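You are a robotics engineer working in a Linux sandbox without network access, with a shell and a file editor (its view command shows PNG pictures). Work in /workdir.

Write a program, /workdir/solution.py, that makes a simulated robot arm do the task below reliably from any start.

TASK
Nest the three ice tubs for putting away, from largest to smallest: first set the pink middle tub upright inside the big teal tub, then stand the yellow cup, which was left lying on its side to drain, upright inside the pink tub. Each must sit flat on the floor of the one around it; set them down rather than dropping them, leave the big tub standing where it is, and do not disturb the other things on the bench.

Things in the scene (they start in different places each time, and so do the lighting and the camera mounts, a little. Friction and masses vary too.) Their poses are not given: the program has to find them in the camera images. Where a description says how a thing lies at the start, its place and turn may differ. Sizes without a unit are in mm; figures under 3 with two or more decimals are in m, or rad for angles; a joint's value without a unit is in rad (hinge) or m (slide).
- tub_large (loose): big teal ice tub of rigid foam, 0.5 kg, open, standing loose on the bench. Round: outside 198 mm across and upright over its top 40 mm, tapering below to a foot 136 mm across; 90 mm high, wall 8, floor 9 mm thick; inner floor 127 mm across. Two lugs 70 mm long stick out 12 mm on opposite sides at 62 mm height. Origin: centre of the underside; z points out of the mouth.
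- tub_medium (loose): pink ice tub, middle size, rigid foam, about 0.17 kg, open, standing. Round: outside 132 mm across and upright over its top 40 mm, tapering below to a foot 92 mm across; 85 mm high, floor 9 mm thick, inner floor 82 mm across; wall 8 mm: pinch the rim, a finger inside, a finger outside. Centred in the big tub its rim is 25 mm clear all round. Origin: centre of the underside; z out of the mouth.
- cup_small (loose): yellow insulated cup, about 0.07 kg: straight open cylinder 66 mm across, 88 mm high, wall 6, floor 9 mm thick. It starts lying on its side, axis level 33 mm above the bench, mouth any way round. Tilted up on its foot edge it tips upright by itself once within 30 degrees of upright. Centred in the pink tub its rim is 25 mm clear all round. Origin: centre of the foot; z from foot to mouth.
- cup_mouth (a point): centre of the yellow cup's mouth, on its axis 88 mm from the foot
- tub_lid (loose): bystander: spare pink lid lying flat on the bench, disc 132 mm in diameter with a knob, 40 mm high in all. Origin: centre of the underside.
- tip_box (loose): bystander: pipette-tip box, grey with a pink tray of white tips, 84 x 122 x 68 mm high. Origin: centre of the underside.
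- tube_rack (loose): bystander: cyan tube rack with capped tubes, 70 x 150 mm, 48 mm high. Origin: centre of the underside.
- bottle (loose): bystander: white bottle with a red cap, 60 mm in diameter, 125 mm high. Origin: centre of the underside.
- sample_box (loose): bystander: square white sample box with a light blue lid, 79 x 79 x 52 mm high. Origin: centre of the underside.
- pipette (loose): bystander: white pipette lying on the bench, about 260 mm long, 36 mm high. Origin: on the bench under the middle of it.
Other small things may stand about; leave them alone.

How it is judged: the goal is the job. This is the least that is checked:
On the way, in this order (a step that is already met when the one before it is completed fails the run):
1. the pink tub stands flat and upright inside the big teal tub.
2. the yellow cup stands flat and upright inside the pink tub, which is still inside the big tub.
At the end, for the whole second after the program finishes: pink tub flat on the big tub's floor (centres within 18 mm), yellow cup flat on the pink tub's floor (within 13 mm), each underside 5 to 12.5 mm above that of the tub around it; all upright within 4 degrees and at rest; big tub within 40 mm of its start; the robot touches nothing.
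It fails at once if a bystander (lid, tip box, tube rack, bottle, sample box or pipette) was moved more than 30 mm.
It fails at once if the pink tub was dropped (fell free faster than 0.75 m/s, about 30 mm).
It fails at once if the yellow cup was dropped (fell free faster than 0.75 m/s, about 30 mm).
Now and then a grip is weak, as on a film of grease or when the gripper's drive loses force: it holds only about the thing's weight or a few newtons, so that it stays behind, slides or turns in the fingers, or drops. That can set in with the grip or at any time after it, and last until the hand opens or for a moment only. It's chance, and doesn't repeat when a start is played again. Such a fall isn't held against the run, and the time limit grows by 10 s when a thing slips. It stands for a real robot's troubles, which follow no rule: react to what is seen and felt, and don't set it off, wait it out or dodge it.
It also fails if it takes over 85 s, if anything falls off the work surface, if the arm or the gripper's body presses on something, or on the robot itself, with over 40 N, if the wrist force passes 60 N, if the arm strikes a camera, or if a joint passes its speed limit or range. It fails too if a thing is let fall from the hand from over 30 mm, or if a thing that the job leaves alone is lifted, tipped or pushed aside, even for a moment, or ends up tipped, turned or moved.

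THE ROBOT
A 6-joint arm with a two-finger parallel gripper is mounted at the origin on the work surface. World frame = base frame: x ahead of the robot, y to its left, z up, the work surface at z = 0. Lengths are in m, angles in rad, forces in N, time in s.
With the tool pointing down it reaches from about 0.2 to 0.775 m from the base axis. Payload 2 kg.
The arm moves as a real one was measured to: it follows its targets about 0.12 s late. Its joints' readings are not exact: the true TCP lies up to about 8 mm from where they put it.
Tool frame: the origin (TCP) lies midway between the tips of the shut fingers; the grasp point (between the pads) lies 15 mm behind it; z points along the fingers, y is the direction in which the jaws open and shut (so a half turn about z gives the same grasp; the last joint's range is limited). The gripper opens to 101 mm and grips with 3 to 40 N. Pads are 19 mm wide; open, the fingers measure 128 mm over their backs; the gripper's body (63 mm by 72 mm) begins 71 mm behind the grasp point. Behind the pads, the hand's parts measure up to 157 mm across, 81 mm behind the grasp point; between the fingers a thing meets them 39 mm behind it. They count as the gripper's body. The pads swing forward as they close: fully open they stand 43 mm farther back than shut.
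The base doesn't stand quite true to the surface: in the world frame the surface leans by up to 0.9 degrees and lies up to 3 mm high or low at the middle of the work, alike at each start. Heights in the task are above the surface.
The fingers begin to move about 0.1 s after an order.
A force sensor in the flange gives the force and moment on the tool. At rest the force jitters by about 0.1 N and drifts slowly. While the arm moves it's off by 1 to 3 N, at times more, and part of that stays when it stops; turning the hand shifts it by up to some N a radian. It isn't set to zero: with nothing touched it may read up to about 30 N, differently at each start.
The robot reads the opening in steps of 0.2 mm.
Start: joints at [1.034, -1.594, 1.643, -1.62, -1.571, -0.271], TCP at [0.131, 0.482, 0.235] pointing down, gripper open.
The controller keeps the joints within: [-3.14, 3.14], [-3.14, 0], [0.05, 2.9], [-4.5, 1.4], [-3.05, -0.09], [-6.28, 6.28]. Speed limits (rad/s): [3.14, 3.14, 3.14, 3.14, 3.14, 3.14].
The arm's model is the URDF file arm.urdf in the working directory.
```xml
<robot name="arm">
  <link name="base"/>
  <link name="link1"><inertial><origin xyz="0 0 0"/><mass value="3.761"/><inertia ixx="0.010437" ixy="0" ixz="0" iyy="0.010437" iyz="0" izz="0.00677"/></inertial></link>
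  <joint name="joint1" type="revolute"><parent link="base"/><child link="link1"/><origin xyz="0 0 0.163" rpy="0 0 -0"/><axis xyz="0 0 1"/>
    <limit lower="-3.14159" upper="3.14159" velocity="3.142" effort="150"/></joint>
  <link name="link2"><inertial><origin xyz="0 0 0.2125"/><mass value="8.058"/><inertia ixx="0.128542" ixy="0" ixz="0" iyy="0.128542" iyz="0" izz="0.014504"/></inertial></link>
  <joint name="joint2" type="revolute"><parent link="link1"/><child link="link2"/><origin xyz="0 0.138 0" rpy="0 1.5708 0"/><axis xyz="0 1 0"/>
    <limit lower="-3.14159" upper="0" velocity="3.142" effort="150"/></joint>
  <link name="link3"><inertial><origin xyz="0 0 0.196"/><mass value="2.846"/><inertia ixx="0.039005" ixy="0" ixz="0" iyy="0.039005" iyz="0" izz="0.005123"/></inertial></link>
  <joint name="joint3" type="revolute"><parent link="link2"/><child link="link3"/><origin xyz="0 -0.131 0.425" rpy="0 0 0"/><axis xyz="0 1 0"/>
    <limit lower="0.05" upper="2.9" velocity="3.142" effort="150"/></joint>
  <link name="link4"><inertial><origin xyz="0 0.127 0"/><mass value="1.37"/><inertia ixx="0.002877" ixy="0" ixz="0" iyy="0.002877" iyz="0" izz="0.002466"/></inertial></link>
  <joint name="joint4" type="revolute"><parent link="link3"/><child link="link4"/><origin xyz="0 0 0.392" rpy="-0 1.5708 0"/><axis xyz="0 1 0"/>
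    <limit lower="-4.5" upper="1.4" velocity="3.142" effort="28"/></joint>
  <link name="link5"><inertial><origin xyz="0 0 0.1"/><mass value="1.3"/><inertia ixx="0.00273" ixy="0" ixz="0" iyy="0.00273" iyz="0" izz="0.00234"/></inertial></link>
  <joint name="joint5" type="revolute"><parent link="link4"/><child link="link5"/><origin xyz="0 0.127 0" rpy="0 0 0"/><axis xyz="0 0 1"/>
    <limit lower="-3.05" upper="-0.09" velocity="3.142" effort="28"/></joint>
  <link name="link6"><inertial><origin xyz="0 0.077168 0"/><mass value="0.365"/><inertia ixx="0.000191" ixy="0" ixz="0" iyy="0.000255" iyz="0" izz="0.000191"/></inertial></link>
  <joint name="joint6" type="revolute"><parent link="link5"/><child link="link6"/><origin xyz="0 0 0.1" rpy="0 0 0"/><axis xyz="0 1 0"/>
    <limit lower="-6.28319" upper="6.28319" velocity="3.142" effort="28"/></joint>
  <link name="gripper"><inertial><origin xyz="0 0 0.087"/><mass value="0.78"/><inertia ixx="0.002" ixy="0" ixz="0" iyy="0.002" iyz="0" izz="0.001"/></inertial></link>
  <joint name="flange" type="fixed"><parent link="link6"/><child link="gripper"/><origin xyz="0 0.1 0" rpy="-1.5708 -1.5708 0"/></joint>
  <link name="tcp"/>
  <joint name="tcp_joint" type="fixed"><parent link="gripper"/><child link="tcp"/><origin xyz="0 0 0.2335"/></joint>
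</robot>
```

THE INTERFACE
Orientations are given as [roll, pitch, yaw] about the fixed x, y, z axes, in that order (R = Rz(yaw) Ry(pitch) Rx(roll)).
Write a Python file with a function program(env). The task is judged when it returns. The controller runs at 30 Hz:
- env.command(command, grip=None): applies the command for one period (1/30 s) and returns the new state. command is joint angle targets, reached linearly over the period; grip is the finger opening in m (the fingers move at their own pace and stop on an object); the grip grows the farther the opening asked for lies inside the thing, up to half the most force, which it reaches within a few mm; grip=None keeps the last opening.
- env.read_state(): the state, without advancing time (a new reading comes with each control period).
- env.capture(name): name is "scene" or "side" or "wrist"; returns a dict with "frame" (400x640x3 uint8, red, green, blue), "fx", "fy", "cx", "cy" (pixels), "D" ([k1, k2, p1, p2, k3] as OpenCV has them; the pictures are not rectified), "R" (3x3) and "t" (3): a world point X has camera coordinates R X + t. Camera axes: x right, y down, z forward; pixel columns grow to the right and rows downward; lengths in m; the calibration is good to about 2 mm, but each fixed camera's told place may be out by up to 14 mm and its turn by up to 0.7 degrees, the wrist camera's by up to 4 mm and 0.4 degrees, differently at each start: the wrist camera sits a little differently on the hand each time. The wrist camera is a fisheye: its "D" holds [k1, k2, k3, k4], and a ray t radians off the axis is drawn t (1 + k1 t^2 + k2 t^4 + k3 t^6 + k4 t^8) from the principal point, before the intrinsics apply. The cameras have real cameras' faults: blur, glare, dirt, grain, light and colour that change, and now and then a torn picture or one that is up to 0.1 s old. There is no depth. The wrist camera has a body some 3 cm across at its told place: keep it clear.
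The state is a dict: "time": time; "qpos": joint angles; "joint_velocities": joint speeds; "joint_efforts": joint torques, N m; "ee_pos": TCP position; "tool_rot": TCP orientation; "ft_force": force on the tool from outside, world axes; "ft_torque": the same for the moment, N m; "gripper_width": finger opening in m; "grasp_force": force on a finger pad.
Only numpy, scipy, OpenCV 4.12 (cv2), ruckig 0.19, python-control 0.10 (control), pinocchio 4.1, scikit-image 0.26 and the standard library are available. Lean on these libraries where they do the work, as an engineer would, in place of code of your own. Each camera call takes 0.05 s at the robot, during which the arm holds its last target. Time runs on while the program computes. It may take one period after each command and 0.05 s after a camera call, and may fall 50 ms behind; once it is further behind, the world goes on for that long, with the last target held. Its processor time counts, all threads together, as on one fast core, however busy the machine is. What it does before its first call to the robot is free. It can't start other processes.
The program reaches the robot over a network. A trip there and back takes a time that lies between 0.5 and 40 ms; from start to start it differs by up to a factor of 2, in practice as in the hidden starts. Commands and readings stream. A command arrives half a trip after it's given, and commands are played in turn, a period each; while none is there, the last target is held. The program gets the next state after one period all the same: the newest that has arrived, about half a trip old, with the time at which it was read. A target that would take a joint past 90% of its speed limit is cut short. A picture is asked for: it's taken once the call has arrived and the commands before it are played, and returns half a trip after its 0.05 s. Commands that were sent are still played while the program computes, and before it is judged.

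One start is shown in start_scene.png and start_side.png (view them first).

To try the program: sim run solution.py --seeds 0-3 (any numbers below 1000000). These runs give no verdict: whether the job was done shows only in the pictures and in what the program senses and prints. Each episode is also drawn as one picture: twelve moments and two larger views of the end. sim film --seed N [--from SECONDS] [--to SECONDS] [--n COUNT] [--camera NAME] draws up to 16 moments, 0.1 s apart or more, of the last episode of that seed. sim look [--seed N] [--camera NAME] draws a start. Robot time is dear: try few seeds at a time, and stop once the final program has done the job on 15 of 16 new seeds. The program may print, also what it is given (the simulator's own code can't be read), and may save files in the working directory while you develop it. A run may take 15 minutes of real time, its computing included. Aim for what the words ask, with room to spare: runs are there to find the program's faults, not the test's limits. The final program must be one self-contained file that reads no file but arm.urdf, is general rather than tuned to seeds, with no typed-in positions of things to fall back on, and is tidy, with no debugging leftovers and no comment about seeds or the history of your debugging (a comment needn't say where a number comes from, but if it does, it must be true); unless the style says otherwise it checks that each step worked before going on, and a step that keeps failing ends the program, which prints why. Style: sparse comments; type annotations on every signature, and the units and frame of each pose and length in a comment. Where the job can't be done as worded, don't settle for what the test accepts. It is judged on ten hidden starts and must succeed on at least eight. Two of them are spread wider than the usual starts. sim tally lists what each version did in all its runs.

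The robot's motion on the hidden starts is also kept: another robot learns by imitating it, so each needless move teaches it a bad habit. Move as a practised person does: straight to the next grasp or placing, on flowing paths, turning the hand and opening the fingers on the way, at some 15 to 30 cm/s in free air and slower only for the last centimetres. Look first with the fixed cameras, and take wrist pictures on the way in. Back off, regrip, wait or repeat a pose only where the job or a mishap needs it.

View /workdir/start_scene.png

View /workdir/start_side.png

```bash
cd /workdir; ls -la; cat arm.urdf | head -5; sim --help; sim run --help; sim film --help; sim look --help; nproc; python -V
```

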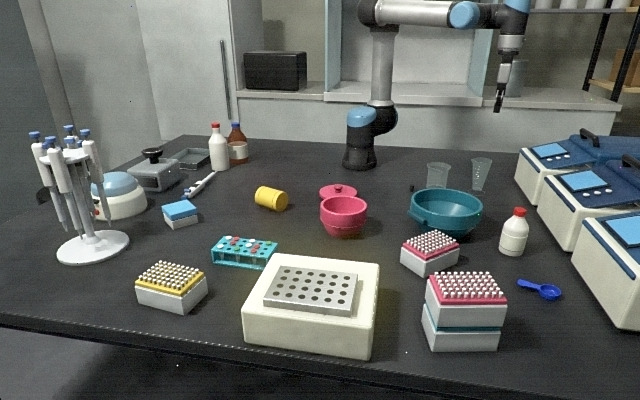

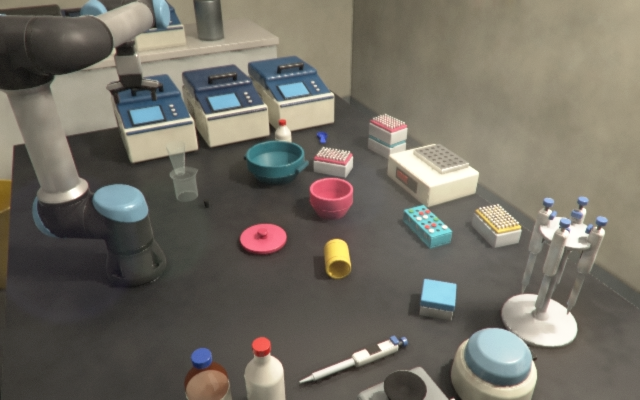

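```text
total 780
drwxr-xr-x  3 agent agent   4096 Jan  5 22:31 .
drwxr-xr-x 23 root  root    4096 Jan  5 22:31 ..
-rw-r--r--  1 agent agent   2854 Jan  1  1970 arm.urdf
drwxr-xr-x  2 agent agent   4096 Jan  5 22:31 pics
-rw-r--r--  1 agent agent 437000 Jan  1  1970 start_scene.png
-rw-r--r--  1 agent agent 340998 Jan  1  1970 start_side.png
<robot name="arm">
  <link name="base"/>
  <link name="link1"><inertial><origin xyz="0 0 0"/><mass value="3.761"/><inertia ixx="0.010437" ixy="0" ixz="0" iyy="0.010437" iyz="0" izz="0.00677"/></inertial></link>
  <joint name="joint1" type="revolute"><parent link="base"/><child link="link1"/><origin xyz="0 0 0.163" rpy="0 0 -0"/><axis xyz="0 0 1"/>
    <limit lower="-3.14159" upper="3.14159" velocity="3.142" effort="150"/></joint>
usage: sim [-h] {run,look,film,tally} ...

positional arguments:
  {run,look,film,tally}

options:
  -h, --help            show this help message and exit
usage: sim run [-h] [--seeds SEEDS] [--film] program

positional arguments:
  program

options:
  -h, --help     show this help message and exit
  --seeds SEEDS
  --film
usage: sim film [-h] [--seed SEED] [--from START] [--to STOP] [--n N]
                [--camera CAMERA]

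options:
  -h, --help       show this help message and exit
  --seed SEED
  --from START
  --to STOP
  --n N
  --camera CAMERA
usage: sim look [-h] [--seed SEED] [--camera CAMERA]

options:
  -h, --help       show this help message and exit
  --seed SEED
  --camera CAMERA
4
Python 3.13.15
```

```bash
cd /workdir; for s in 0 1 2 3 4 5; do sim look --seed $s; done; sim look --seed 0 --camera wrist; ls pics; sim tally; python -c "import cv2,scipy,ruckig,pinocchio,skimage;print('ok')"; python -c "import matplotlib"; python -c "import mujoco"
```

```text
picture: /workdir/pics/look_1.png
picture: /workdir/pics/look_2.png
picture: /workdir/pics/look_3.png
picture: /workdir/pics/look_4.png
picture: /workdir/pics/look_5.png
picture: /workdir/pics/look_6.png
picture: /workdir/pics/look_7.png
look_1.png
look_2.png
look_3.png
look_4.png
look_5.png
look_6.png
look_7.png
no runs yet
ok
```

```bash
cd /workdir; python -c "
import cv2,numpy as np
im=[cv2.imread(f'pics/look_{i}.png') for i in range(1,8)]
print([i.shape for i in im])
cv2.imwrite('m.png',np.vstack([np.hstack(im[i:i+2]) for i in (0,2,4)]))
"; pip list 2>/dev/null
```

View /workdir/m.png

View /workdir/pics/look_7.png

```text
[(400, 640, 3), (400, 640, 3), (400, 640, 3), (400, 640, 3), (400, 640, 3), (400, 640, 3), (400, 640, 3)]
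```

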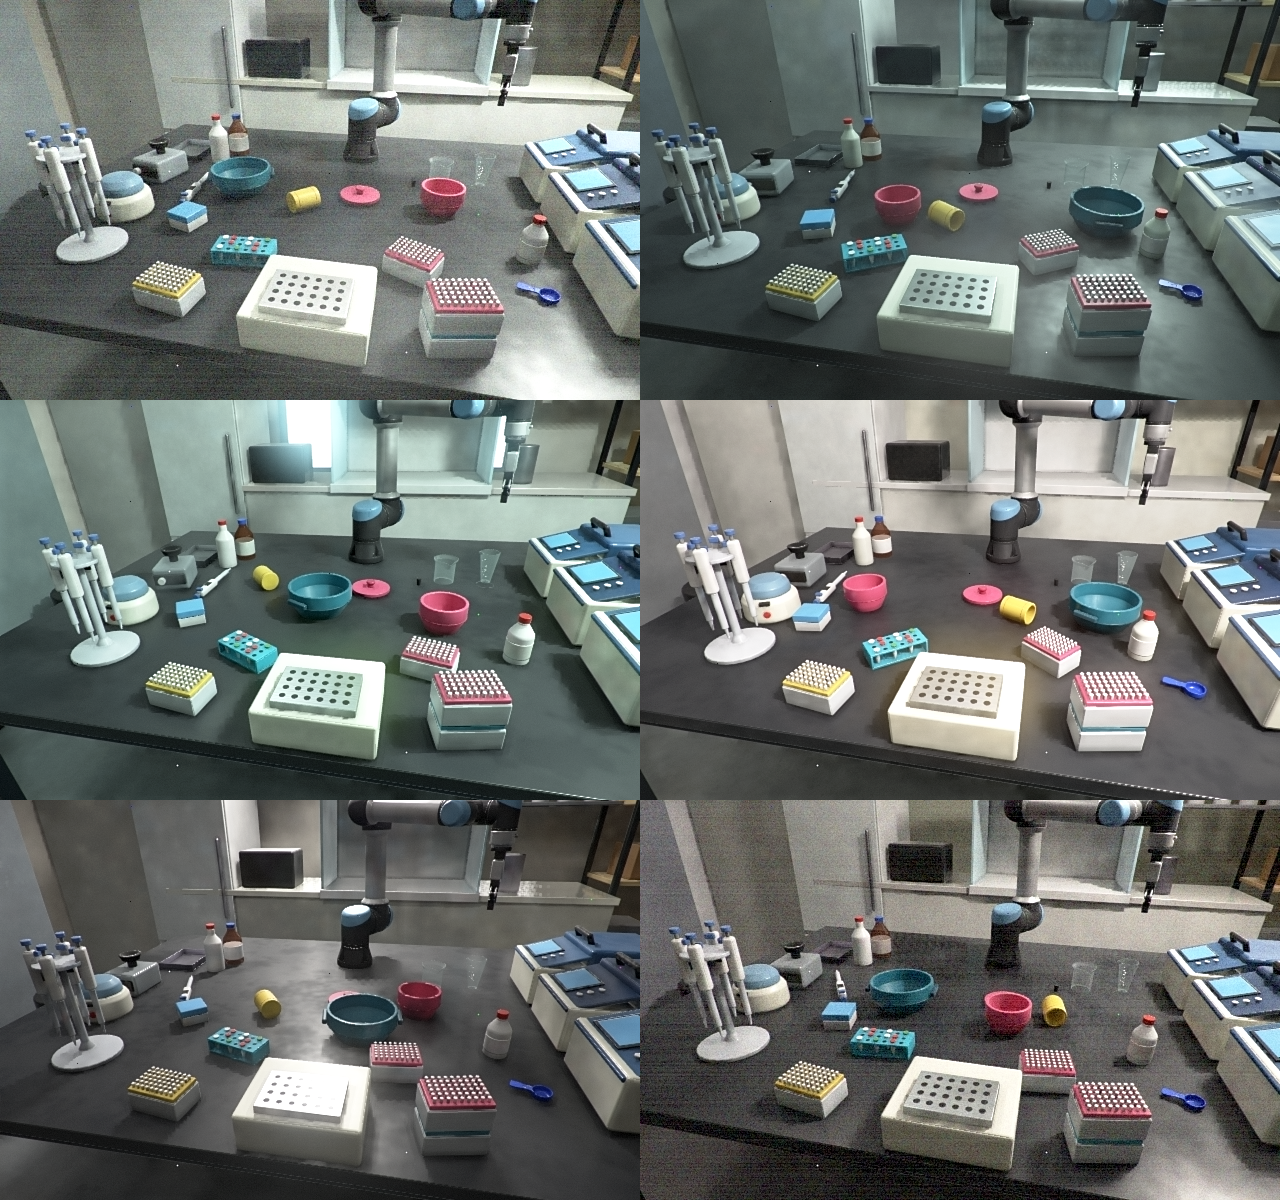

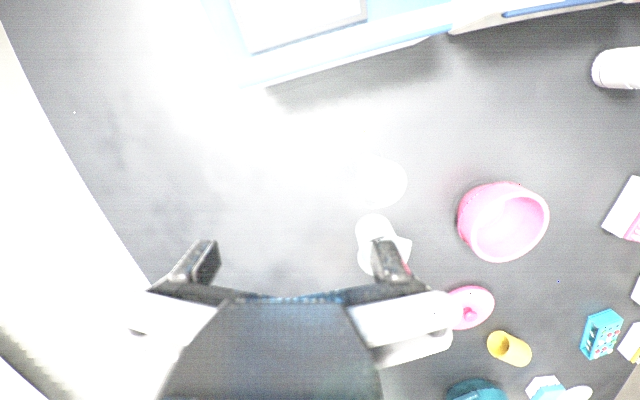

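```bash
cd /workdir; python -c "import matplotlib; print(matplotlib.__version__)" 2>&1; mkdir -p data; cat > cap.py <<'E'
import pickle,time,numpy as np
def program(env):
    d={'state':env.read_state()}
    for n in ('scene','side','wrist'):
        d[n]=env.capture(n)
    d['state2']=env.read_state()
    pickle.dump(d,open(f'data/cap_{time.time_ns()}.pkl','wb'))
    np.set_printoptions(precision=4,suppress=True)
    for n in ('scene','side','wrist'):
        c=d[n];R=np.array(c['R']);print(n,-R.T@np.array(c['t']),R[2],c['fx'],c['fy'],c['cx'],c['cy'],c['D'])
    print(d['state2'])
E
time sim run cap.py --seeds 0-3 2>&1; ls data pics
```

```text
3.11.2
seed 0: ran (1.47 s)
  peaks (forces smoothed over 0.04 s; joint_speed as a share of its limit): {'wrist_N': 0.02, 'joint_speed': 0.0}
  printed:
    scene [1.5412 0.1571 0.598 ] [-0.8644 -0.1669 -0.4744] 386.35 385.81 326.08 208.81 [0. 0. 0. 0. 0.]
    side [-0.02   -1.1861  0.861 ] [ 0.3848  0.7511 -0.5365] 507.33333333333337 507.33333333333337 325.72222222222223 213.27777777777777 [-0.0193  0.      0.      0.      0.    ]
    wrist [0.1734 0.5689 0.4076] [-0.1086 -0.3967 -0.9115] 237.05 237.6 319.5 199.5 [0.3497 0.0012 0.     0.    ]
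    {'time': 0.1667, 'qpos': array([ 1.0337, -1.5939,  1.6434, -1.6203, -1.5708, -0.2713]), 'joint_velocities': array([ 0.0002,  0.0035, -0.0014, -0.0011,  0.0008, -0.0002]), 'joint_efforts': array([  0.2309, -21.4525, -22.5223,  -2.3969,   0.0262,  -0.0006]), 'ee_pos': array([0.1313, 0.4824, 0.235 ]), 'tool_rot': array([-3.1416,  0.    ,  1.305 ]), 'ft_force': array([ 2.6315,  4.5473, -7.5035]), 'ft_torque': array([ 0.1208, -0.1411, -0.046 ]), 'grasp_force': 0.0, 'gripper_width': 0.10084800000000001}
seed 1: ran (1.47 s)
  peaks (forces smoothed over 0.04 s; joint_speed as a share of its limit): {'wrist_N': 0.02, 'joint_speed': 0.0}
  printed:
    scene [1.5479 0.1379 0.552 ] [-0.8763 -0.1476 -0.4586] 386.35 385.81 326.08 208.81 [0. 0. 0. 0. 0.]
    side [-0.0203 -1.1726  0.8763] [ 0.3862  0.7424 -0.5474] 507.33333333333337 507.33333333333337 325.72222222222223 213.27777777777777 [-0.0193  0.      0.      0.      0.    ]
    wrist [0.1734 0.5689 0.4076] [-0.1086 -0.3967 -0.9115] 237.05 237.6 319.5 199.5 [0.3497 0.0012 0.     0.    ]
    {'time': 0.1667, 'qpos': array([ 1.0337, -1.5939,  1.6434, -1.6203, -1.5708, -0.2713]), 'joint_velocities': array([ 0.0014,  0.0009,  0.0002,  0.0009,  0.0004, -0.0012]), 'joint_efforts': array([  0.2272, -21.4658, -22.5313,  -2.4088,   0.0263,  -0.0007]), 'ee_pos': array([0.1313, 0.4824, 0.235 ]), 'tool_rot': array([ 3.1416, -0.    ,  1.305 ]), 'ft_force': array([ 0.5902, -4.1957, -2.0757]), 'ft_torque': array([-0.0539,  0.0045, -0.0477]), 'grasp_force': 0.0, 'gripper_width': 0.10084800000000001}
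seed 2: ran (1.47 s)
  peaks (forces smoothed over 0.04 s; joint_speed as a share of its limit): {'wrist_N': 0.02, 'joint_speed': 0.0}
  printed:
    scene [1.5582 0.1697 0.5759] [-0.8626 -0.1866 -0.4702] 386.35 385.81 326.08 208.81 [0. 0. 0. 0. 0.]
    side [-0.022  -1.1636  0.8995] [ 0.3985  0.733  -0.5513] 507.33333333333337 507.33333333333337 325.72222222222223 213.27777777777777 [-0.0193  0.      0.      0.      0.    ]
    wrist [0.1734 0.5689 0.4076] [-0.1086 -0.3967 -0.9115] 237.05 237.6 319.5 199.5 [0.3497 0.0012 0.     0.    ]
    {'time': 0.175, 'qpos': array([ 1.0337, -1.5939,  1.6434, -1.6203, -1.5708, -0.2713]), 'joint_velocities': array([ 0.0016, -0.0008, -0.0025, -0.001 ,  0.001 , -0.0017]), 'joint_efforts': array([  0.232 , -21.4642, -22.5263,  -2.4139,   0.0225,   0.006 ]), 'ee_pos': array([0.1313, 0.4824, 0.235 ]), 'tool_rot': array([ 3.1416, -0.    ,  1.305 ]), 'ft_force': array([-0.2156, -1.8868, -6.3547]), 'ft_torque': array([ 0.0539,  0.0881, -0.0302]), 'grasp_force': 0.0, 'gripper_width': 0.10084800000000001}
seed 3: ran (1.47 s)
  peaks (forces smoothed over 0.04 s; joint_speed as a share of its limit): {'wrist_N': 0.02, 'joint_speed': 0.0}
  printed:
    scene [1.56   0.156  0.5778] [-0.8628 -0.1785 -0.4729] 386.35 385.81 326.08 208.81 [0. 0. 0. 0. 0.]
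    side [-0.0406 -1.1545  0.8652] [ 0.403   0.737  -0.5426] 507.33333333333337 507.33333333333337 325.72222222222223 213.27777777777777 [-0.0193  0.      0.      0.      0.    ]
    wrist [0.1734 0.5689 0.4076] [-0.1086 -0.3967 -0.9115] 237.05 237.6 319.5 199.5 [0.3497 0.0012 0.     0.    ]
    {'time': 0.1667, 'qpos': array([ 1.0337, -1.5939,  1.6434, -1.6203, -1.5708, -0.2713]), 'joint_velocities': array([-0.    ,  0.0014, -0.002 ,  0.0003, -0.0012,  0.0014]), 'joint_efforts': array([  0.2494, -21.4689, -22.525 ,  -2.4043,   0.0248,  -0.0003]), 'ee_pos': array([0.1313, 0.4824, 0.235 ]), 'tool_rot': array([-3.1416, -0.    ,  1.305 ]), 'ft_force': array([2.0435, 0.0205, 0.2762]), 'ft_torque': array([ 0.0115, -0.0274, -0.0136]), 'grasp_force': 0.0, 'gripper_width': 0.10084800000000001}
4 run
data:
cap_1799188331552921328.pkl
cap_1799188331601767013.pkl
cap_1799188331704959337.pkl
cap_1799188331722504069.pkl

pics:
look_1.png
look_2.png
look_3.png
look_4.png
look_5.png
look_6.png
look_7.png

real	0m3.892s
user	0m0.016s
sys	0m0.015s
```

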